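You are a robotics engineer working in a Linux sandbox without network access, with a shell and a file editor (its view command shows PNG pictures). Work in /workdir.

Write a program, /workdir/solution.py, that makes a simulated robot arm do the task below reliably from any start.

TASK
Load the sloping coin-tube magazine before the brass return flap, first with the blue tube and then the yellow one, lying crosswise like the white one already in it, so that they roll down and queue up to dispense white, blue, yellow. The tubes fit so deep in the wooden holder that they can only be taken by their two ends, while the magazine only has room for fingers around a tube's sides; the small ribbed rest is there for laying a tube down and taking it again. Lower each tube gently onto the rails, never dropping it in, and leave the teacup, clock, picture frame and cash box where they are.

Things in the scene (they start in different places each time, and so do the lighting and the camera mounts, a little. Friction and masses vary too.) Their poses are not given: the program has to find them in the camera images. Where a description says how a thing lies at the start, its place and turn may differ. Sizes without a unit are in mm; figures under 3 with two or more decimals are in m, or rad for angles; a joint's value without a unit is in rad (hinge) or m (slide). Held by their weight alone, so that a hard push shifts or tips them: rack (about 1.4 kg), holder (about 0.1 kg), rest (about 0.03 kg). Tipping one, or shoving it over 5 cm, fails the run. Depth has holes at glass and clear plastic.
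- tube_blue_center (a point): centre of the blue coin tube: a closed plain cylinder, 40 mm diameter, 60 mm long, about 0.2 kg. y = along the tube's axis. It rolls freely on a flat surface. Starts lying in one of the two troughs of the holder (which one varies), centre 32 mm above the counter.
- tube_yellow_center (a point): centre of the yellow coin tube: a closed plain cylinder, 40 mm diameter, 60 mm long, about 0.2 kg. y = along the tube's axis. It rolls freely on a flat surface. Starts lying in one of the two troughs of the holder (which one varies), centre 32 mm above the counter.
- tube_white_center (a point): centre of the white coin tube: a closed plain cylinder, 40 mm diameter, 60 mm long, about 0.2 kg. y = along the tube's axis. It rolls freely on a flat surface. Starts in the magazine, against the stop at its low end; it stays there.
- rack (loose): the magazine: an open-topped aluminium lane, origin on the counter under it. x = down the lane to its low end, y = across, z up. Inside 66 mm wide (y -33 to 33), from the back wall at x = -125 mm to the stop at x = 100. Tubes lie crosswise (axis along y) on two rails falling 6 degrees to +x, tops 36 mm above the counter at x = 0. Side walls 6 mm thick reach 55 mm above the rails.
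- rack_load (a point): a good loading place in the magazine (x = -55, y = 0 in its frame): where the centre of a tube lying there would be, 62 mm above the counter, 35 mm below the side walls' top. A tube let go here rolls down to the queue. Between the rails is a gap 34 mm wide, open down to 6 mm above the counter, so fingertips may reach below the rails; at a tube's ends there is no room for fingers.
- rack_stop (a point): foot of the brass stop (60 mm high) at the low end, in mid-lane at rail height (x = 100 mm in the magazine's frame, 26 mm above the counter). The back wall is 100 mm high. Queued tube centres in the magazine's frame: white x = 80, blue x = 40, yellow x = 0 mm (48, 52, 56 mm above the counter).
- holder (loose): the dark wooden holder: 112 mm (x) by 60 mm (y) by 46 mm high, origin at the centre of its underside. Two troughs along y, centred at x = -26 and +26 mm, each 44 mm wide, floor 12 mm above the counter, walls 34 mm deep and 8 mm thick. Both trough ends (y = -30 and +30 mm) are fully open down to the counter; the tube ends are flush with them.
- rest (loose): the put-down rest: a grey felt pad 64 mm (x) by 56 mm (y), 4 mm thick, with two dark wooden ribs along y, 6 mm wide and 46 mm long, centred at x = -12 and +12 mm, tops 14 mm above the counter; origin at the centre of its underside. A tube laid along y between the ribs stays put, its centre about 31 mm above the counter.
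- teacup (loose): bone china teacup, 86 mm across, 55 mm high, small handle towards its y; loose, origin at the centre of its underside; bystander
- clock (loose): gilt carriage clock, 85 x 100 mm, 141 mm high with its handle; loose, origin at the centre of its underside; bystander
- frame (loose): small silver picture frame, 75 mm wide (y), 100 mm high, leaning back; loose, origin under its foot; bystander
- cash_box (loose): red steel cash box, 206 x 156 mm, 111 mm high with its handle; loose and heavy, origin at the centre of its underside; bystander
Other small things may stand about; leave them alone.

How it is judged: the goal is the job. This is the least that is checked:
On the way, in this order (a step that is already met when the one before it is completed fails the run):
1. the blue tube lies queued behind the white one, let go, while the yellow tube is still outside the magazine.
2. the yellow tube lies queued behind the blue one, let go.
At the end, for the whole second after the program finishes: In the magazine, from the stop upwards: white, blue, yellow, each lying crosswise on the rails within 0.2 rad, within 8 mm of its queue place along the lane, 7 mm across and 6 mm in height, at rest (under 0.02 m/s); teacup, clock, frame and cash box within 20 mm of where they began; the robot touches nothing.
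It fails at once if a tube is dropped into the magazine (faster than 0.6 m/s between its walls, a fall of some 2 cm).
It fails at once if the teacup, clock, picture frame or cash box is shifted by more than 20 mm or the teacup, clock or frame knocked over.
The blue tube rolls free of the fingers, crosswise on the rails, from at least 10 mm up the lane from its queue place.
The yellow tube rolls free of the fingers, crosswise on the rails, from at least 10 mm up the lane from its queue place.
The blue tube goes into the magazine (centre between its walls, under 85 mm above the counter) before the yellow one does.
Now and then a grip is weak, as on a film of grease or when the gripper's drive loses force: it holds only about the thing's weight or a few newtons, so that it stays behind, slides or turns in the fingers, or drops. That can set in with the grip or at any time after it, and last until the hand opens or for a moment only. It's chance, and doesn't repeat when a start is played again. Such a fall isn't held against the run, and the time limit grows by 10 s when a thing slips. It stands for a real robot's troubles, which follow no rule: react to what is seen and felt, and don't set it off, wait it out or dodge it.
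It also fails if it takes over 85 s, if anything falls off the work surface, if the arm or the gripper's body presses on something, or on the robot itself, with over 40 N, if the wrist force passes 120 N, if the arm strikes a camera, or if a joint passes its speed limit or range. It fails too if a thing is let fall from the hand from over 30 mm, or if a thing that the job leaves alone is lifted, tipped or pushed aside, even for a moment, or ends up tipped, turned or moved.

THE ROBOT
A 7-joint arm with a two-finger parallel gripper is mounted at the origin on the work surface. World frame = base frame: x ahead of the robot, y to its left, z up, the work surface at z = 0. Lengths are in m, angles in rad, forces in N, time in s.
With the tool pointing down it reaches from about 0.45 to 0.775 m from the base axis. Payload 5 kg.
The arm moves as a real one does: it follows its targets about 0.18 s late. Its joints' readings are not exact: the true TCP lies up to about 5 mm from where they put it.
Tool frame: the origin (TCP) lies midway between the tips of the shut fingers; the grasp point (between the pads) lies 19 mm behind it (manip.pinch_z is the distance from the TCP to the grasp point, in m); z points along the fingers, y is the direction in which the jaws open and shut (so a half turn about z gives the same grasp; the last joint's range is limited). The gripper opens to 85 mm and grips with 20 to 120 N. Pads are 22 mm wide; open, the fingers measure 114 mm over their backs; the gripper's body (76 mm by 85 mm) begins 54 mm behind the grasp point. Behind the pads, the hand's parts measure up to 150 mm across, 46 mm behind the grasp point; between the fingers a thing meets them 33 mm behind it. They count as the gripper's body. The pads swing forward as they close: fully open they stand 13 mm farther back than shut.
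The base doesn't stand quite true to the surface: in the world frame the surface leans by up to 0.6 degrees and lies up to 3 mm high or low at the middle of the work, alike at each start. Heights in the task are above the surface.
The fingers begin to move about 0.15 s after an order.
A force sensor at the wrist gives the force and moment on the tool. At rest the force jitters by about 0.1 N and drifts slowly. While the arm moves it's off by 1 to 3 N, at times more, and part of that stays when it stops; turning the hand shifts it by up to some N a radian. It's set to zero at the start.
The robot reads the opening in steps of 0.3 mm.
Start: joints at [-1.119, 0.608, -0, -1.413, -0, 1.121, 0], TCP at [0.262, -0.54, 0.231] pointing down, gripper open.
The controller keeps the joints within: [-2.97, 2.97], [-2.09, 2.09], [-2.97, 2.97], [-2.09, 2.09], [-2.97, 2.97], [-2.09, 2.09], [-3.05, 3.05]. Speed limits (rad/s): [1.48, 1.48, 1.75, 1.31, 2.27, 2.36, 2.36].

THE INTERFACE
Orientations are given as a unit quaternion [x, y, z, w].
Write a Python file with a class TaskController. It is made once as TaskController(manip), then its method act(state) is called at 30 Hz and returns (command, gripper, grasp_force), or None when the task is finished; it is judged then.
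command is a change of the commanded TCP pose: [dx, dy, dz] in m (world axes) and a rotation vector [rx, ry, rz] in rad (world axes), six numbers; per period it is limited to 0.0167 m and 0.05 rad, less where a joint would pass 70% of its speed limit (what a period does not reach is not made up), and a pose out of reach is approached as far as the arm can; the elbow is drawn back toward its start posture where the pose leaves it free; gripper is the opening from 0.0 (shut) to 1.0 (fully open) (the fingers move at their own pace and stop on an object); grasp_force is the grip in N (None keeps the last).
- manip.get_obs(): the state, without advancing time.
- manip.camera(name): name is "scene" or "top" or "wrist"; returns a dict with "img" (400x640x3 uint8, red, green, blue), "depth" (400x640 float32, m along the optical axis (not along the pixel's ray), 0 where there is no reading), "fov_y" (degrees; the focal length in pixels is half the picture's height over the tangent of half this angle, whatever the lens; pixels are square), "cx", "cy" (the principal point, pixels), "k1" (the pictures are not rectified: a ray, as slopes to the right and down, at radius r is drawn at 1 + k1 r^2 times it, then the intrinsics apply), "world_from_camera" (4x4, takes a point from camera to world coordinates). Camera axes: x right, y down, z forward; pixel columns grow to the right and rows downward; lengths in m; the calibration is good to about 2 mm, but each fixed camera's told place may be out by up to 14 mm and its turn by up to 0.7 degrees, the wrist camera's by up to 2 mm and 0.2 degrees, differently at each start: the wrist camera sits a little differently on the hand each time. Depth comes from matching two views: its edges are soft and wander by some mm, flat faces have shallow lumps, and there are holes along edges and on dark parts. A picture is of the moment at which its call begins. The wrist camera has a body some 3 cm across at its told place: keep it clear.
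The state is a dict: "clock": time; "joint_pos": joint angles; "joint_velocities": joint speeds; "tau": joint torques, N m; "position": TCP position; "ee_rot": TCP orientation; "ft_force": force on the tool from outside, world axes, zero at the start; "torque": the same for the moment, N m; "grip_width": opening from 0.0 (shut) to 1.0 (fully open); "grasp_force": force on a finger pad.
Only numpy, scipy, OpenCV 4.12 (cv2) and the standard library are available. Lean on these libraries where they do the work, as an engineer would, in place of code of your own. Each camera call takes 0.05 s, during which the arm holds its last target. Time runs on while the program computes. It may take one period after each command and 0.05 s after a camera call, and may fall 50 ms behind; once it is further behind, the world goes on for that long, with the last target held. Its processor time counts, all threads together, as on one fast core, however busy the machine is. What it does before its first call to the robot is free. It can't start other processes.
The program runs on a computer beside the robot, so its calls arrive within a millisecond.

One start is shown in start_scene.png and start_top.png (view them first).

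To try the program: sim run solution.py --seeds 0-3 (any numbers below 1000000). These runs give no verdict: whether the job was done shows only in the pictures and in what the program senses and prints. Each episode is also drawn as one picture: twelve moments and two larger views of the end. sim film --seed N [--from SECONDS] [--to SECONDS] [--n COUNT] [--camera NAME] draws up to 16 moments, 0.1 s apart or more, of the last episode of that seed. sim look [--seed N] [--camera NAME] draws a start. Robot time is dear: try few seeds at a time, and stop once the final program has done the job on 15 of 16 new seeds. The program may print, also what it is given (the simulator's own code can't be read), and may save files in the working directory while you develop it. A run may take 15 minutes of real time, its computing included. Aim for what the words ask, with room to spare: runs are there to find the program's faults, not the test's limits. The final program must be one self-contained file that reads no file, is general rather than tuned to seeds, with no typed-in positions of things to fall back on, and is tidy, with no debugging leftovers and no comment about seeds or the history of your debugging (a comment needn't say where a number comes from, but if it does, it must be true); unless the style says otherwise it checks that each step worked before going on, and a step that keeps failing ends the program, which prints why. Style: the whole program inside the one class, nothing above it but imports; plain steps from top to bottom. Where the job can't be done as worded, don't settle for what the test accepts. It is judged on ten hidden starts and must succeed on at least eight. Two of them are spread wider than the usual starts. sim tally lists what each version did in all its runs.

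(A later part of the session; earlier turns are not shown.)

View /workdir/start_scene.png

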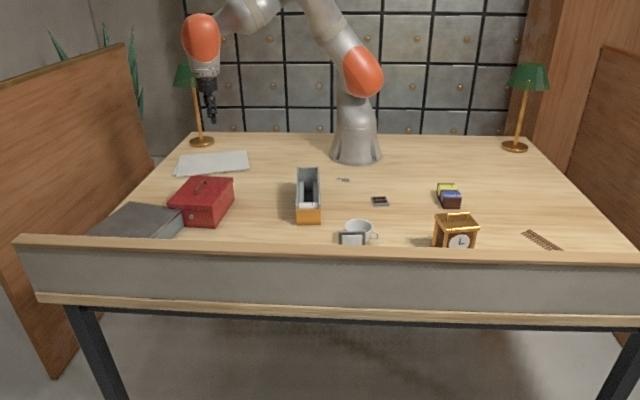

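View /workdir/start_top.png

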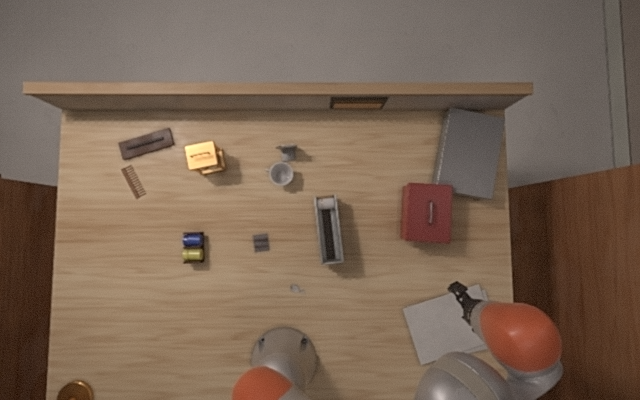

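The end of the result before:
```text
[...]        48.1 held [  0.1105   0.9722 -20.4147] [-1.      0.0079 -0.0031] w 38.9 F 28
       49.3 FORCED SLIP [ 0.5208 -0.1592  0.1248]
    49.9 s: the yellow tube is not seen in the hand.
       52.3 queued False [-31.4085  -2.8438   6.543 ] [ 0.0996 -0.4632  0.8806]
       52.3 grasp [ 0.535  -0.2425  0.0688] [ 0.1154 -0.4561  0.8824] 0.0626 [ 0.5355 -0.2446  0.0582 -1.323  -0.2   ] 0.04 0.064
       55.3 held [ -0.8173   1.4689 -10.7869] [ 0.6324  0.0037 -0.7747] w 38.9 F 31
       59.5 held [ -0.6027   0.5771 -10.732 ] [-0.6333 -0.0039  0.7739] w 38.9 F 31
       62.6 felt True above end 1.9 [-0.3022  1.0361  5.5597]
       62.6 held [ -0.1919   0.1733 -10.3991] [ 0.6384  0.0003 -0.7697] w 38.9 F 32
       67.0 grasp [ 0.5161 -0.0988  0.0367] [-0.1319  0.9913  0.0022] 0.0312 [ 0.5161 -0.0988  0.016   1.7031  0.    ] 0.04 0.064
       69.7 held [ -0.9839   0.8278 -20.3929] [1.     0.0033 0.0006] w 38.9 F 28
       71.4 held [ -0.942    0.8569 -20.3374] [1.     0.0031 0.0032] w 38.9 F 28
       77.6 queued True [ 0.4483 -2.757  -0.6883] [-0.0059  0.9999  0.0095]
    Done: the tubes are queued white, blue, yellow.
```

```bash
cd /workdir; cat solution.py | sed -n 1,330p
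```

```bash
cd /workdir; cat solution.py | sed -n '331,$p'; awk 'length>105' solution.py
```

```text
from itertools import product
from types import SimpleNamespace

import cv2
import numpy as np
from scipy.optimize import least_squares
from scipy.spatial.transform import Rotation


class TaskController:
    """Loads the blue and then the yellow coin tube into the magazine.

    The top camera gives rough places; shapes fitted to the wrist camera's depth give exact
    ones. The tube in the hand is measured with that same camera, so its mounting error cancels.

    Steps that take time are generators that yield one command per period. A hand pose is
    [x, y, z, yaw, tilt]: yaw is the heading of the tool's x axis, tilt a lean about the jaws'
    axis. A thing's frame is a 4x4 matrix. Units are m, rad, N and s.
    """

    PERIOD = 1 / 30
    RADIUS, LENGTH = 0.020, 0.060       # of a tube
    SLOPE = np.tan(np.radians(6))       # of the rails
    QUEUE = (("blue", 0.040), ("yellow", 0.0))   # places along the lane, in loading order
    LOAD_X = -0.050                     # place along the lane where a tube is let go
    FULL_OPENING = 0.085
    GRIP_FORCE = 28.0
    TRIES = 6

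    class Setback(Exception):
        """A step did not work; the message says why."""

    def __init__(self, manip):
        self.manip = manip
        self.state = None
        self.target = None              # commanded hand pose
        self.opening = self.FULL_OPENING
        self.carrying = False
        self.hang = 0.0                 # how far the held tube reaches below the TCP
        self.colour = None              # of the tube being loaded
        self.leads = {}                 # per colour, the places and yaws at which to look first
        self.rays = {}                  # per camera, the ray through each pixel
        self.top_error = np.zeros(3)    # what to add to the places the top camera gives
        self.steps = self.job()

    def act(self, state):
        self.state = state
        command = next(self.steps, None)
        if command is None:
            return None
        return command, self.opening / self.FULL_OPENING, self.GRIP_FORCE

    # ------------------------------------------------------------------ the job

    def job(self):
        self.target = self.hand_pose()
        try:
            yield from self.survey()
            for colour, place in self.QUEUE:
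                self.colour = colour
                yield from self.retry(self.load, place)
            print("Done: the tubes are queued white, blue, yellow.")
        except self.Setback as why:
            print(f"Stopped: {why}.")

    def survey(self):
        """Find the magazine and the rest from above, and confirm each from close by."""
        top = self.look("top")
        self.counter = top.counter
        standing = top.valid & (top.height > 0.012) & (top.height < 0.18)
        self.obstacles = np.c_[top.points[standing, :2], top.height[standing]]

        self.rack = rough = self.spot_rack(top)
        yield from self.retry(self.survey_rack)
        self.top_error = self.rack[:3, 3] - rough[:3, 3]
        self.obstacles[:, :2] += self.top_error[:2]
        for colour, _ in self.QUEUE:
            self.leads[colour] = [
                (place, self.yaws(heading + np.pi / 2, place, self.bearing(place))[0])
                for place, heading in self.spot_tube(top, colour)]

        for place, _ in self.spot_rest(top):
            yield from self.travel(self.pose_over(place, 0.10, self.bearing(place)))
            self.rest = self.fit_rest(self.look("wrist"), place)
            if self.rest is not None:
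                return
        raise self.Setback("the rest was not found")

    def survey_rack(self):
        yield from self.travel(self.pose_over(self.lane_point(-0.02), 0.17, self.yaw_across(self.rack)))
        self.measure_rack(self.look("wrist"), 0.036)

    def retry(self, step, *args):
        for _ in range(self.TRIES):
            try:
                return (yield from step(*args))
            except self.Setback as why:
                reason = str(why)
                print(f"{self.state['clock']:.1f} s: {reason}.")
                yield from self.recover()
        raise self.Setback(f"{self.TRIES} tries failed; in the last, {reason}")

    def load(self, place):
        """Bring the tube from wherever it is to its place in the queue."""
        if not self.carrying:
            tube = yield from self.find_tube()
            if self.is_queued(tube, place):
                return
            held = yield from self.pick_up(tube)
        else:
            held = self.held_tube(self.look("wrist"))
        if not self.fits_lane(held):
            yield from self.lay_on_rest(held)
            tube = yield from self.inspect_tube(self.rest_seat(), self.yaw_across(self.rest))
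            held = yield from self.pick_up(tube)
            if not self.fits_lane(held):
                raise self.Setback(f"the {self.colour} tube could not be taken squarely by its sides")
        yield from self.lay_in_rack(held)
        tube = yield from self.inspect_tube(self.lane_point(place), self.yaw_across(self.rack))
        if not self.is_queued(tube, place):
            raise self.Setback(f"the {self.colour} tube did not reach its place in the queue")

    def recover(self):
        """Stop and draw back upwards; open the hand only if it is empty."""
        carrying, self.carrying = self.carrying, False
        yield from self.halt()
        yield from self.wait(0.2)
        if carrying and self.width() > self.RADIUS:
            yield from self.rise(0.02, guard=np.inf)
            self.carrying = True
        else:
            yield from self.rise(max(0.0, 0.12 - self.target[2]), guard=np.inf)
            self.opening = self.FULL_OPENING
            yield from self.wait(0.4)

    # ------------------------------------------------------------------ finding and taking a tube

    def find_tube(self):
        """Look where the tube was last, then from above, moving the arm aside if it hides it."""
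        leads = self.leads[self.colour]
        for aside in (None, 0.0, 0.7, -1.4):
            if aside:
                bearing = np.clip(self.bearing(self.target) + aside, -1.2, 1.2)
                place = 0.55 * np.array([np.cos(bearing), np.sin(bearing)])
                yield from self.travel(self.pose_over(place, 0.22, bearing))
            if aside is not None:
                spots = self.spot_tube(self.look("top"), self.colour)
                leads = [(place, self.bearing(place)) for place, _ in spots]
            for place, yaw in leads:
                try:
                    return (yield from self.inspect_tube(place, yaw))
                except self.Setback as why:
                    print(f"{self.state['clock']:.1f} s: {why}.")
        raise self.Setback(f"the {self.colour} tube is nowhere to be seen")

    def inspect_tube(self, place, yaw):
        """Hover over a place and measure the tube there once it lies still."""
        self.opening = self.FULL_OPENING
        yield from self.travel(self.pose_over(place, 0.10, yaw))
        before = None
        for _ in range(30):
            tube = self.fit_tube(self.look("wrist"), place, 0.2)
            if tube is None:
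                raise self.Setback(f"the {self.colour} tube is not under the hand")
            place = tube.centre
            self.leads[self.colour] = [(place, yaw)]
            hover = self.pose_over(place, 0.10, yaw)
            if np.linalg.norm(hover[:2] - self.target[:2]) > 0.05:
                yield from self.travel(hover)
            elif before is not None and np.linalg.norm(np.cross(place - before, tube.axis)) < 0.0015:
                return tube
            else:
                yield from self.wait(0.15)
            before = place
        raise self.Setback(f"the {self.colour} tube keeps moving")

    def pick_up(self, tube):
        """Take the tube and lift it a little. If the grip is weak, put it straight back."""
        pose, size, self.opening = self.plan_grasp(tube)
        slack = self.opening - size
        yield from self.travel(pose + [0, 0, 0.06, 0, 0])
        yield from self.glide(pose, speed=0.12, guard=10.0)
        yield from self.settle(0.0015, guard=10.0)

        yield from self.set_opening(0.0)
        if abs(self.width() - size) > 0.004 or self.state["grasp_force"] < self.GRIP_FORCE / 2:
            yield from self.set_opening(size + slack)
            raise self.Setback(f"the fingers did not get a firm hold of the {self.colour} tube")

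        self.carrying = True
        yield from self.rise(0.03, speed=0.12)
        yield from self.settle(0.002)
        depth = (tube.centre - pose[:3]) @ self.hand_axes(pose)[:, 2]
        held = self.held_tube(self.look("wrist"))
        slid = held.centre[2] - depth
        if slid > 0.005 or self.state["grasp_force"] < self.GRIP_FORCE / 2:
            yield from self.feel_down(pose[2] + slid + 0.003, 0.025)
            yield from self.feel_down(pose[2] + slid - 0.001, 0.005)
            yield from self.let_go(slack, 0.05)
            raise self.Setback(f"the grip on the {self.colour} tube was weak")
        return held

    def plan_grasp(self, tube):
        """The plainest grasp with room for the hand: its pose, the width held and the opening."""
        view = tube.view
        tops = view.points[view.sharp & (view.height > 0.008)][::5]
        apart = self.tube_distance(tops, tube.centre, tube.axis)
        own_fingers = (tops[:, 2] > view.hand[2]) & (np.linalg.norm(tops - view.hand, axis=1) < 0.12)
        solid = self.filled_down(tops[(apart > 0.004) & (apart < 0.15) & ~own_fingers])
        for _, pose, size in sorted(self.grasps(tube), key=lambda grasp: grasp[0]):
            wrist = pose[:3] - 0.3 * self.hand_axes(pose)[:, 2]
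            if not 0.425 < np.hypot(*wrist[:2]) < 0.79:
                continue
            if self.in_hands_way(solid, pose, size, size + 0.012) < 8:
                roomy = self.in_hands_way(solid, pose, size, size + 0.024) < 8
                return pose, size, size + (0.024 if roomy else 0.012)
        raise self.Setback(f"there is no room to take the {self.colour} tube")

    def grasps(self, tube):
        """Ways to take the tube, as (awkwardness, hand pose, width held).

        Square on the sides is best and by the ends next. The leaning, off-centre and shallow
        grasps are for a tube that has fallen next to something.
        """
        ways = [(2 * self.RADIUS, 0, shift) for shift in (0, 0.012, -0.012, 0.02, -0.02)]
        if abs(tube.axis[2]) < 0.35:
            ways += [(self.LENGTH, np.pi / 2, 0)]
        if abs(tube.axis[2]) > 0.97:
            ways += [(2 * self.RADIUS, np.pi / 2, 0)]
        for (size, turn, shift), tilt, shallow in product(ways, np.arange(-4, 5) * 0.2, (0, 1)):
            for yaw in self.yaws(self.heading(tube.axis) + turn, tube.centre):
                pose = np.r_[tube.centre + shift * tube.axis, yaw, tilt]
                fingers = self.hand_axes(pose)[:, 2]
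                skew = tube.axis @ fingers
                to_palm = self.manip.pinch_z + 0.028 - self.half_extent(skew) + shift * skew
                to_counter = tube.height + shift * tube.axis[2] - 0.005 - 0.011 * abs(np.sin(tilt))
                depth = min(0.009 if shallow else self.manip.pinch_z + 0.002,
                            to_palm, to_counter / np.cos(tilt))
                pose[:3] += depth * fingers
                awkwardness = (abs(np.arcsin(skew)) + 0.5 * abs(tilt) + 15 * abs(shift) + shallow
                               + 0.12 * (size == self.LENGTH) + 0.01 * abs(yaw - self.target[3]))
                if depth > 0.005:
                    yield awkwardness, pose, size

    def in_hands_way(self, points, pose, size, opening):
        """How many of the points lie where the hand would be, opened around a width."""
        x, y, z = ((points - pose[:3]) @ self.hand_axes(pose)).T
        y, behind = abs(y), -z
        pads = (behind > 0.001) & (abs(x) < 0.014) & (y > size / 2) & (y < opening / 2 + 0.018)
        links = (behind > 0.045) & (abs(x) < 0.024) & (y < np.where(behind < 0.06, opening / 2 + 0.036, 0.078))
        body = (behind > 0.069) & (abs(x) < 0.042) & (y < 0.047)
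        camera = (behind > 0.115) & (x > -0.055) & (x < 0.11) & (y < 0.055)
        return np.sum(pads | links | body | camera)

    @staticmethod
    def filled_down(tops):
        """The points together with columns under them, as things are solid to the counter."""
        return np.concatenate([tops * [1, 1, share] for share in np.linspace(1, 0.25, 6)])

    def held_tube(self, view):
        """The tube's centre and axis in the tool frame. Also notes how low it hangs."""
        axes = view.hand_axes
        tube = self.fit_tube(view, view.hand - 0.015 * axes[:, 2], 0.055)
        if tube is None or np.linalg.norm(tube.centre - view.hand) > 0.04:
            raise self.Setback(f"the {self.colour} tube is not seen in the hand")
        held = SimpleNamespace(centre=(tube.centre - view.hand) @ axes, axis=tube.axis @ axes)
        self.hang = view.hand[2] - tube.centre[2] + self.half_extent(tube.axis[2])
        return held

    def half_extent(self, cosine):
        """How far a tube reaches from its centre in a direction with this cosine to its axis."""
        return self.LENGTH / 2 * abs(cosine) + self.RADIUS * np.sqrt(max(0.0, 1 - cosine ** 2))

    @staticmethod
    def fits_lane(held):
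        """Whether the tube is held by its sides, nearly level and near its middle."""
        return abs(held.axis[0]) > np.cos(0.15) and abs(held.centre[0]) < 0.007

    # ------------------------------------------------------------------ laying a tube down

    def lay_on_rest(self, held):
        pose = self.pose_for(held, self.rest_seat(), self.rest[:3, 1])
        # Stand back far enough for the camera to see the rest past the tube.
        back = (0.03 * abs(held.axis[0]) + 0.6 * self.hang) * self.hand_axes(pose)[:, 0]
        yield from self.travel(pose + [-back[0], -back[1], 0.055, 0, 0])
        view = self.look("wrist")
        rest = self.fit_rest(view, self.rest[:3, 3])
        if rest is None:
            raise self.Setback("the rest is not where it was")
        self.rest = rest
        legs = (0.010, 0.12), (0.0015, 0.025)
        yield from self.set_down(self.held_tube(view), self.rest_seat(), rest[:3, 1], legs)
        yield from self.let_go(0.016, 0.05)

    def lay_in_rack(self, held):
        pose = self.pose_for(held, self.lane_point(self.LOAD_X), self.rack[:3, 1])
        yield from self.travel(pose + [0, 0, 0.08, 0, 0])
        view = self.look("wrist")
        self.measure_rack(view, 0.012)
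        held = self.held_tube(view)
        if not self.fits_lane(held):
            raise self.Setback(f"the {self.colour} tube has shifted in the fingers")
        legs = (0.061, 0.12), (0.051, 0.015), (0.0015, 0.035)    # slowly past the walls' tops
        yield from self.set_down(held, self.lane_point(self.LOAD_X), self.rack[:3, 1], legs)
        yield from self.let_go(0.012, 0.07)

    def set_down(self, held, seat, axis, legs):
        """Lower the held tube until it is felt to rest on its seat.

        The legs are pairs of a height over the seat and the speed at which to go down to it.
        """
        pose = self.pose_for(held, seat, axis)
        yield from self.glide(pose + [0, 0, legs[0][0], 0, 0], speed=legs[0][1])
        yield from self.settle(0.0005)
        for height, speed in (*legs[1:], (-0.004, 0.005)):
            if (yield from self.feel_down(pose[2] + height, speed)):
                break
        if abs(self.target[2] - pose[2]) > 0.002:       # either it has slid, or it is caught
            view = self.look("wrist")
            self.held_tube(view)
            if (view.hand[2] - self.hang) - (seat[2] - self.RADIUS) > 0.004:
                raise self.Setback(f"the {self.colour} tube stopped short of its seat")

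    def let_go(self, slack, lift):
        self.carrying = False
        yield from self.set_opening(self.width() + slack)
        yield from self.rise(lift, speed=0.12)

    def pose_for(self, held, centre, axis):
        """The hand pose that puts the held tube level, at a centre and along an axis."""
```

```text
        tilt = 0.0
        if abs(held.axis[1]) < 0.5:
            tilt = np.clip(-np.arctan(held.axis[2] / held.axis[0]), -0.85, 0.85)
        turn = self.heading(self.hand_axes([0, 0, 0, 0, tilt]) @ held.axis)
        poses = [np.r_[centre, yaw, tilt] for yaw in self.yaws(self.heading(axis) - turn, centre)]
        for pose in poses:
            axes = self.hand_axes(pose)
            pose[:3] -= axes @ held.centre
            pose[2] += self.half_extent(axes[2] @ held.axis) - self.RADIUS
        if abs(tilt) > 0.2:     # lean to the side that has more room
            solid = self.filled_down(self.obstacles + [0, 0, self.counter @ [*centre[:2], 1]])
            poses.sort(key=lambda pose: self.in_hands_way(solid, pose, self.LENGTH, self.LENGTH))
        return poses[0]

    def is_queued(self, tube, place):
        if np.linalg.norm(tube.centre - self.lane_point(place)) > 0.04:
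            return False
        self.measure_rack(tube.view, 0.012)
        off = (tube.centre - self.lane_point(place)) @ self.rack[:3, :3]
        crosswise = abs(tube.axis @ self.rack[:3, 1]) > np.cos(0.18)
        return crosswise and np.all(abs(off) < [0.006, 0.015, 0.004])    # a wall hides one end

    def lane_point(self, x):
        """Centre of a tube that lies on the rails at x along the lane."""
        return (self.rack @ [x, 0, 0.0561 - self.SLOPE * x, 1])[:3]

    def rest_seat(self):
        """Centre of a tube that lies between the ribs of the rest."""
        return (self.rest @ [0, 0, 0.0315, 1])[:3]

    # ------------------------------------------------------------------ seeing

    def look(self, camera):
        """A picture as world points, with their height and tint relative to the counter."""
        shot = self.manip.camera(camera)
        depth, frame = shot["depth"], shot["world_from_camera"].astype(np.float32)
        focal = depth.shape[0] / 2 / np.tan(np.radians(shot["fov_y"]) / 2)
        if camera not in self.rays:
            pixels = np.dstack(np.indices(depth.shape, np.float32)[::-1]).reshape(-1, 1, 2)
            matrix = np.array([[focal, 0, shot["cx"]], [0, focal, shot["cy"]], [0, 0, 1]])
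            slopes = cv2.undistortPoints(pixels, matrix, np.array([shot["k1"], 0, 0, 0]))
            self.rays[camera] = np.dstack([slopes.reshape(*depth.shape, 2), np.ones_like(depth)])
        points = cv2.transform(self.rays[camera] * depth[..., None], frame[:3])
        reach = np.hypot(points[..., 0], points[..., 1])
        valid = (depth > 0) & (reach > 0.17) & (reach < 1.0) & (points[..., 2] > -0.05)

        low = (valid & (points[..., 2] < 0.04))[::5, ::5]
        sample = points[::5, ::5][low]
        if len(sample) < 300:
            raise self.Setback(f"the {camera} camera does not see the counter")
        design = np.c_[sample[:, :2], np.ones(len(sample))]
        counter = np.array([0, 0, np.median(sample[:, 2])])
        for band in np.array([0.012, 0.005, 0.003]) * (1 if camera == "wrist" else 2):
            flat = abs(design @ counter - sample[:, 2]) < band
            counter = np.linalg.lstsq(design[flat], sample[flat, 2], rcond=None)[0]
        height = cv2.transform(points, np.array([[-counter[0], -counter[1], 1, -counter[2]]]))

        rgb = cv2.blur(shot["img"], (3, 3)).astype(np.float32) + 4
        tint = cv2.log(rgb[..., 2] / rgb[..., 1])       # blue against green
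        tint -= np.median(tint[::5, ::5][low][flat])
        step = cv2.morphologyEx(cv2.medianBlur(depth, 3), cv2.MORPH_GRADIENT, np.ones((3, 3)))
        return SimpleNamespace(
            points=points, height=height, tint=tint, valid=valid, sharp=valid & (step < 0.005),
            area=(depth / focal) ** 2, counter=counter, eye=frame[:3, 3],
            hand=self.state["position"], hand_axes=Rotation.from_quat(self.state["ee_rot"]).as_matrix())

    @staticmethod
    def tube_pixels(view, colour):
        tinted = view.tint > 0.38 if colour == "blue" else view.tint < -0.11
        return tinted & view.valid & (view.height > 0.012)

    @staticmethod
    def patches(view, mask, area):
        """The mask's connected patches whose area is near the given one, the closest first."""
        _, labels = cv2.connectedComponents(mask.astype(np.uint8))
        misfit = abs(np.log(np.bincount(labels[mask], view.area[mask]) / area + 1e-9))
        return [labels == i for i in np.argsort(misfit)[:8] if misfit[i] < 1.0]

    @staticmethod
    def grown(mask, pixels):
        return cv2.dilate(mask.astype(np.uint8), np.ones((2 * pixels + 1,) * 2)) > 0

    def spot(self, top, mask, length, width):
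        """Rough places and headings of the patches of about a size, the best match first."""
        found = []
        for patch in self.patches(top, mask, length * width):
            points = top.points[patch]
            variances, directions = np.linalg.eigh(np.cov(points[:, :2].T))
            misfit = abs(np.log(np.sqrt(12 * abs(variances)) / [width, length] + 1e-9)).max()
            place = points.mean(axis=0) + self.top_error
            if misfit < 0.6 and place[0] > 0:
                found.append((misfit, place, self.heading(directions[:, 1])))
        return [match[1:] for match in sorted(found, key=lambda match: match[0])]

    def spot_tube(self, top, colour):
        mask = self.tube_pixels(top, colour) & ~self.grown(top.valid & (top.height > 0.112), 3)
        mask = cv2.morphologyEx(mask.astype(np.uint8), cv2.MORPH_CLOSE, np.ones((2, 2)))
        mask = cv2.morphologyEx(mask, cv2.MORPH_OPEN, np.ones((5, 5))) > 0
        return self.spot(top, mask & top.valid, self.LENGTH, 0.038)

    def spot_rest(self, top):
        grey = top.valid & (top.tint > 0.10)
        return self.spot(top, grey & ~self.grown(top.valid & (top.height > 0.028), 3), 0.064, 0.056)

    def spot_rack(self, top):
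        """Rough frame of the magazine: its heights matched to a height map at every turn."""
        cell, size = 0.004, 360
        cells = np.round(top.points[top.valid, :2] / cell + [size // 6, size // 2]).astype(int)
        inside = np.all((cells >= 0) & (cells < size), axis=1)
        heights = np.zeros((size, size), np.float32)
        np.maximum.at(heights, tuple(cells[inside].T[::-1]), top.height[top.valid][inside])
        heights = cv2.GaussianBlur(np.minimum(heights, 0.15), (0, 0), 1)

        x, y = np.meshgrid(np.arange(-36, 37) * cell, abs(np.arange(-13, 14)) * cell)
        model = np.select(
            [(y > 0.041) | (x < -0.133) | (x > 0.106), (y > 0.031) | (x < -0.123), x > 0.06, y > 0.017],
            [0, 0.085 - self.SLOPE * x, 0.064, 0.036 - self.SLOPE * x], 0.006)
        model = cv2.GaussianBlur(model.astype(np.float32), (0, 0), 1)
        matches = []
        for degrees in range(0, 360, 5):
            warp = cv2.getRotationMatrix2D((size / 2, size / 2), degrees, 1)
            cost = cv2.matchTemplate(cv2.warpAffine(heights, warp, (size, size)), model, cv2.TM_SQDIFF)
            least, _, (column, row), _ = cv2.minMaxLoc(cost)
            middle = cv2.invertAffineTransform(warp) @ [column + 36, row + 13, 1]
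            matches.append((least, degrees, *((middle - [size // 6, size // 2]) * cell)))
        least, degrees, x, y = min(matches)
        if least > 0.4 * np.sum(model ** 2):
            raise self.Setback("the magazine was not found")
        return self.frame_on(top.counter, [x, y, np.radians(degrees)])

    def measure_rack(self, view, spread):
        """Improve the magazine's frame, which may be out by the spread."""
        tubes = self.tube_pixels(view, "blue") | self.tube_pixels(view, "yellow")
        points = view.points[view.sharp & (view.height > 0.025) & (view.height < 0.108)
                             & ~self.grown(tubes, 3)]
        x, y, _ = self.local(points, self.rack).T
        points = points[(abs(x + 0.012) < 0.125 + spread) & (abs(y) < 0.043 + spread)]
        yaws = self.heading(self.rack[:, 0]) + 0.02 * np.arange(-4, 5)
        rack, share = self.fit_shape(view, points, self.rack_distance, self.rack[:2, 3], spread, yaws)
        if share < 1 - 10 * spread:     # a wider search also takes in more of the neighbours
            raise self.Setback("the magazine could not be measured")
        self.rack, self.counter = rack, view.counter

    def fit_rest(self, view, place):
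        """The rest's frame, or None if it is not near the place."""
        low = view.sharp & (view.height < 0.018) & ~self.grown(view.valid & (view.height > 0.022), 4)
        low[low] = np.linalg.norm(view.points[low, :2] - place[:2], axis=1) < 0.08
        ribs = view.points[low & (view.height > 0.011)]
        if len(ribs) < 100:
            return None
        middle = np.median(ribs[:, :2], axis=0)
        around = view.points[low]       # pad and bare counter tell one rib from the other
        around = around[np.linalg.norm(around[:, :2] - middle, axis=1) < 0.055]
        points = np.r_[ribs, around[::max(1, len(around) // (2 * len(ribs)))]]
        rest, share = self.fit_shape(view, points, self.rest_distance, middle, 0.015,
                                     np.radians(range(0, 180, 15)))
        return rest if share > 0.85 else None

    def fit_shape(self, view, points, distance, place, spread, yaws):
        """Fit a shape that stands on the counter. Returns its frame and the share of points on it."""
        if len(points) < 200:
            return None, 0.0
        few, many = points[::len(points) // 150], points[::max(1, len(points) // 1500)]
        steps = np.arange(-spread, spread + 0.001, 0.003)
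        shifts = np.stack(np.meshgrid(steps, steps, [0]), axis=-1).reshape(-1, 1, 3)
        starts = []
        for yaw in yaws:
            frame = self.frame_on(view.counter, [*place, yaw])
            cost = np.minimum(abs(distance(self.local(few, frame) - shifts)), 0.004).sum(axis=1)
            starts += [(cost[i], *(frame @ [*shifts[i, 0], 1])[:2], yaw) for i in np.argsort(cost)[:2]]

        def misses(pose):
            return distance(self.local(many, self.frame_on(view.counter, pose)))

        fits = []       # a thin wall can be fitted by its wrong face, so try several starts
        for _, *pose in sorted(starts)[:8]:
            for scale in (0.002, 0.0007):
                pose = least_squares(misses, pose, loss="cauchy", f_scale=scale, ftol=1e-4, max_nfev=15).x
            fits.append((self.frame_on(view.counter, pose), np.mean(abs(misses(pose)) < 0.002)))
            if fits[-1][1] > 0.95:
                break
        return max(fits, key=lambda fit: fit[1])

    def fit_tube(self, view, place, within):
        """Centre and axis of the tube near a place, or None if there is none."""
        near = view.sharp & (view.height > 0.008)
        near[near] = np.linalg.norm(view.points[near] - place, axis=1) < within
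        mask = (self.tube_pixels(view, self.colour) & near).astype(np.uint8)
        mask = cv2.morphologyEx(mask, cv2.MORPH_OPEN, np.ones((5, 5)))
        joined = cv2.morphologyEx(mask, cv2.MORPH_CLOSE, np.ones((15, 15))) > 0
        for patch in self.patches(view, joined, 1.2 * self.RADIUS * self.LENGTH):
            points = view.points[patch & (mask > 0)].astype(float)
            if len(points) < 300:
                continue
            middle = points.mean(axis=0)
            sight = (middle - view.eye) / np.linalg.norm(middle - view.eye)
            fits = []
            for axis in (*np.linalg.eigh(np.cov(points.T))[1].T[::-1], np.array([0, 0, 1.0])):
                start = middle + 0.016 * sight + 0.016 * (axis @ sight) * axis
                fits.append(self.fit_cylinder(points, start, axis))
                if fits[-1][2] > 0.9:
                    break
            centre, axis, share = max(fits, key=lambda fit: fit[2])
            if share < 0.6:
                continue

            # Gloss and reflections spoil the colour, so the last fit goes by shape alone.
            around = view.points[near].astype(float)
            centre = self.centre_lengthwise(points, around, centre, axis, view.eye)
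            surface = around[abs(self.tube_distance(around, centre, axis)) < 0.002]
            if len(surface) < 300:
                continue
            centre, axis, _ = self.fit_cylinder(surface, centre, axis)
            centre = self.centre_lengthwise(points, around, centre, axis, view.eye)
            height = centre[2] - view.counter @ [*centre[:2], 1]
            return SimpleNamespace(centre=centre, axis=axis, height=height, view=view)
        return None

    def fit_cylinder(self, points, centre, axis):
        """Improve a tube's centre and axis. Also returns the share of the points that lie on it."""
        points = points[::max(1, len(points) // 600)]
        across = np.linalg.svd([axis])[2][1:]

        def unpack(change):
            turned = axis + change[3:] @ across / 0.02
            return centre + change[:3], turned / np.linalg.norm(turned)

        fit = least_squares(lambda change: self.tube_distance(points, *unpack(change)), np.zeros(5),
                            loss="soft_l1", f_scale=0.0005, x_scale=0.01, ftol=1e-4, max_nfev=30)
        return *unpack(fit.x), np.mean(abs(fit.fun) < 0.0012)

    def centre_lengthwise(self, coloured, around, centre, axis, eye):
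        """Shift a centre along the axis: by the end face if it is in view, else by the side."""
        axis = axis * np.sign(axis @ (eye - centre))
        along, radial = self.about_axis(coloured, centre, axis)
        side = abs(radial - self.RADIUS) < 0.0012
        far, near = np.percentile(along[side] if side.sum() > 100 else along, [1, 99])
        along, radial = self.about_axis(around, centre, axis)
        face = (radial < self.RADIUS - 0.003) & (abs(along - near - 0.001) < 0.004)
        if face.sum() > 200 and axis @ (eye - centre) > near + 0.01:
            return centre + (np.median(along[face]) - self.LENGTH / 2) * axis
        return centre + (far + near) / 2 * axis

    # ------------------------------------------------------------------ shapes, as signed distances

    @staticmethod
    def about_axis(points, centre, axis):
        """Each point's distance along an axis and from it."""
        along = (points - centre) @ axis
        return along, np.linalg.norm(points - centre - along[:, None] * axis, axis=1)

    def tube_distance(self, points, centre, axis):
        along, radial = self.about_axis(points, centre, axis)
        return np.maximum(radial - self.RADIUS, abs(along) - self.LENGTH / 2)

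    def rack_distance(self, points):
        x, y, z = points[..., 0], abs(points[..., 1]), points[..., 2]
        over_rails = z + self.SLOPE * x - 0.036
        length = abs(x + 0.0125) - 0.1185
        walls = np.maximum.reduce([length, abs(y - 0.036) - 0.003, over_rails - 0.055])
        rails = np.maximum.reduce([length, abs(y - 0.025) - 0.008, over_rails])
        back = np.maximum.reduce([abs(x + 0.128) - 0.003, y - 0.039, z - 0.1])
        white = np.maximum(np.hypot(x - 0.08, z - 0.0477) - self.RADIUS, y - self.LENGTH / 2)
        return np.minimum.reduce([walls, rails, back, white])

    @staticmethod
    def rest_distance(points):
        x, y, z = abs(points[..., 0]), abs(points[..., 1]), points[..., 2]
        pad = np.maximum.reduce([x - 0.032, y - 0.028, z - 0.004])
        ribs = np.maximum.reduce([abs(x - 0.012) - 0.003, y - 0.023, z - 0.014])
        return np.minimum.reduce([pad, ribs, z])

    # ------------------------------------------------------------------ geometry

    @staticmethod
    def frame_on(counter, pose):
        """The frame at [x, y, yaw] on the counter's plane z = ax + by + c."""
        frame = np.eye(4)
        lean = Rotation.from_rotvec([counter[1], -counter[0], 0])
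        frame[:3, :3] = (lean * Rotation.from_rotvec([0, 0, pose[2]])).as_matrix()
        frame[:3, 3] = pose[0], pose[1], counter @ [pose[0], pose[1], 1]
        return frame

    @staticmethod
    def local(points, frame):
        return (points - frame[:3, 3]) @ frame[:3, :3]

    @staticmethod
    def heading(vector):
        return np.arctan2(vector[1], vector[0])

    bearing = heading       # of a place, as seen from the robot's base

    @staticmethod
    def hand_axes(pose):
        return Rotation.from_euler("ZYX", [pose[3], pose[4], np.pi]).as_matrix()

    def hand_pose(self):
        yaw, tilt, _ = Rotation.from_quat(self.state["ee_rot"]).as_euler("ZYX")
        bearing = self.bearing(self.state["position"])
        return np.r_[self.state["position"], bearing + (yaw - bearing + np.pi) % (2 * np.pi) - np.pi, tilt]

    def yaws(self, heading, place, wish=None):
        """The yaws a half turn apart that the last joint allows, the nearest to a wish first."""
        if wish is None:
            wish = self.target[3] - 0.3     # a quarter turn always goes the same way
        yaws = heading + np.pi * np.arange(-3, 4)
        return sorted(yaws[abs(yaws - self.bearing(place)) < 2.75], key=lambda yaw: abs(yaw - wish))

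    def yaw_across(self, frame):
        """The yaw for holding by its sides a tube that lies along a frame's y."""
        return self.yaws(self.heading(frame[:, 1]), frame[:, 3])[0]

    def pose_over(self, place, height, yaw):
        """A pose at a height over the counter, as near over the place as the arm reaches."""
        reach = np.hypot(*place[:2])
        x, y = place[:2] * np.clip(reach, 0.45, 0.76) / reach
        yaw = np.clip(yaw, self.bearing(place) - 2.75, self.bearing(place) + 2.75)
        return np.array([x, y, height + self.counter @ [x, y, 1], yaw, 0.0])

    # ------------------------------------------------------------------ moving

    def travel(self, goal):
        """Move to a pose, or to just above it, clear of everything on the way."""
        path = self.path(goal, np.linspace(0, 1, 30))
        gap = np.linalg.norm(self.obstacles[::2, None, :2] - path[:, :2], axis=2)
        gap /= 1 + 2 * abs(path[:, 4])      # a leaning hand reaches out farther
        relief = np.interp(gap, [0.065, 0.075, 0.10, 0.11, 0.13, 0.14], [-0.025, 0.035, 0.035, 0.1, 0.1, 1])
        floor = (self.obstacles[::2, 2:] - relief).max(axis=0) + self.counter @ [*goal[:2], 1]
        floor += self.hang if self.carrying else 0.0
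        goal = np.r_[goal[:2], max(goal[2], floor[-1]), goal[3:]]
        if floor.max() > self.target[2]:
            yield from self.rise(floor.max() - self.target[2])
        yield from self.glide(np.r_[goal[:2], max(goal[2], floor.max()), goal[3:]],
                              speed=0.25 if self.carrying else 0.45)
        yield from self.glide(goal)
        yield from self.settle(0.0015)

    def path(self, goal, shares):
        """Poses on the way from the target to a goal, on an arc about the base."""
        ends = [np.r_[np.hypot(*pose[:2]), self.bearing(pose), pose[2:]] for pose in (self.target, goal)]
        polar = ends[0] + np.outer(shares, ends[1] - ends[0])
        return np.c_[polar[:, 0] * np.cos(polar[:, 1]), polar[:, 0] * np.sin(polar[:, 1]), polar[:, 2:]]

    def rise(self, height, speed=0.25, guard=25.0):
        yield from self.glide(self.target + [0, 0, height, 0, 0], speed, guard)

    def glide(self, goal, speed=0.25, guard=25.0):
        """Move smoothly to a pose, watching for a collision and for the loss of the tube."""
        change = goal - self.target
        length = np.linalg.norm(change[:3])
        swing = self.bearing(goal) - self.bearing(self.target)
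        turn = max(np.hypot(*change[3:]), abs(change[3] - swing))
        duration = max(1.5 * length / speed, 1.5 * turn / 1.4, np.sqrt(6 * length / 1.5), np.sqrt(turn))
        count = int(np.ceil(duration / self.PERIOD))
        shares = np.arange(1, count + 1) / max(count, 1)
        self.free_force = self.state["ft_force"]
        for pose in self.path(goal, shares ** 2 * (3 - 2 * shares)):
            yield self.command(pose)
            self.watch(guard)

    def watch(self, guard):
        if np.linalg.norm(self.state["ft_force"] - self.free_force) > guard:
            raise self.Setback("the hand ran into something")
        if self.carrying and self.width() < self.RADIUS:
            raise self.Setback(f"the {self.colour} tube slipped out of the fingers")
        if self.carrying and self.state["grasp_force"] > 1.0:
            self.leads[self.colour] = [(self.state["position"], self.target[3])]

    def settle(self, tolerance, guard=25.0):
        """Wait for the arm to arrive, and make up what the controller left out of the move."""
        goal = self.target
        for _ in range(3):
            for _ in range(int(0.8 / self.PERIOD)):
                miss = (goal - self.hand_pose()) * [1, 1, 1, 0.1, 0.1]
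                if np.linalg.norm(miss) < tolerance:
                    return
                yield np.zeros(6)
                self.watch(guard)
            self.target = self.hand_pose()
            yield from self.glide(goal, speed=0.1, guard=guard)
        raise self.Setback("the arm does not reach its goal")

    def feel_down(self, z, speed):
        """Go down to a height at a steady speed. Stops and returns True on meeting something."""
        self.free_force = self.state["ft_force"]
        while self.state["position"][2] > z + 0.001:
            lowered = max(z, self.target[2] - speed * self.PERIOD)
            yield self.command(np.r_[self.target[:2], lowered, self.target[3:]])
            self.watch(np.inf)
            if self.state["ft_force"][2] - self.free_force[2] > 3.0 + 40 * speed:
                yield from self.halt()
                return True
        return False

    def halt(self):
        """Take the target back to where the hand is."""
        goal = self.hand_pose()
        change = goal - self.target
        count = int(max(np.linalg.norm(change[:3]) / 0.012, np.linalg.norm(change[3:]) / 0.04)) + 1
        for pose in self.path(goal, np.arange(1, count + 1) / count):
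            yield self.command(pose)

    def command(self, pose):
        """Make a pose the target and return the change that does it."""
        turn = Rotation.from_matrix(self.hand_axes(pose) @ self.hand_axes(self.target).T)
        change = np.r_[pose[:3] - self.target[:3], turn.as_rotvec()]
        self.target = pose
        return change

    def set_opening(self, opening):
        """Open or shut the fingers and wait until they stand still."""
        self.opening = min(opening, self.FULL_OPENING)
        yield from self.wait(0.25)
        for _ in range(15):
            before = self.width()
            yield from self.wait(0.1)
            if abs(self.width() - before) < 0.0005:
                return

    def width(self):
        return self.state["grip_width"] * self.FULL_OPENING

    def wait(self, seconds):
        for _ in range(round(seconds / self.PERIOD)):
            yield np.zeros(6)
        links = (behind > 0.045) & (abs(x) < 0.024) & (y < np.where(behind < 0.06, opening / 2 + 0.036, 0.078))
                pose = least_squares(misses, pose, loss="cauchy", f_scale=scale, ftol=1e-4, max_nfev=15).x
        return np.r_[self.state["position"], bearing + (yaw - bearing + np.pi) % (2 * np.pi) - np.pi, tilt]
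        relief = np.interp(gap, [0.065, 0.075, 0.10, 0.11, 0.13, 0.14], [-0.025, 0.035, 0.035, 0.1, 0.1, 1])
```

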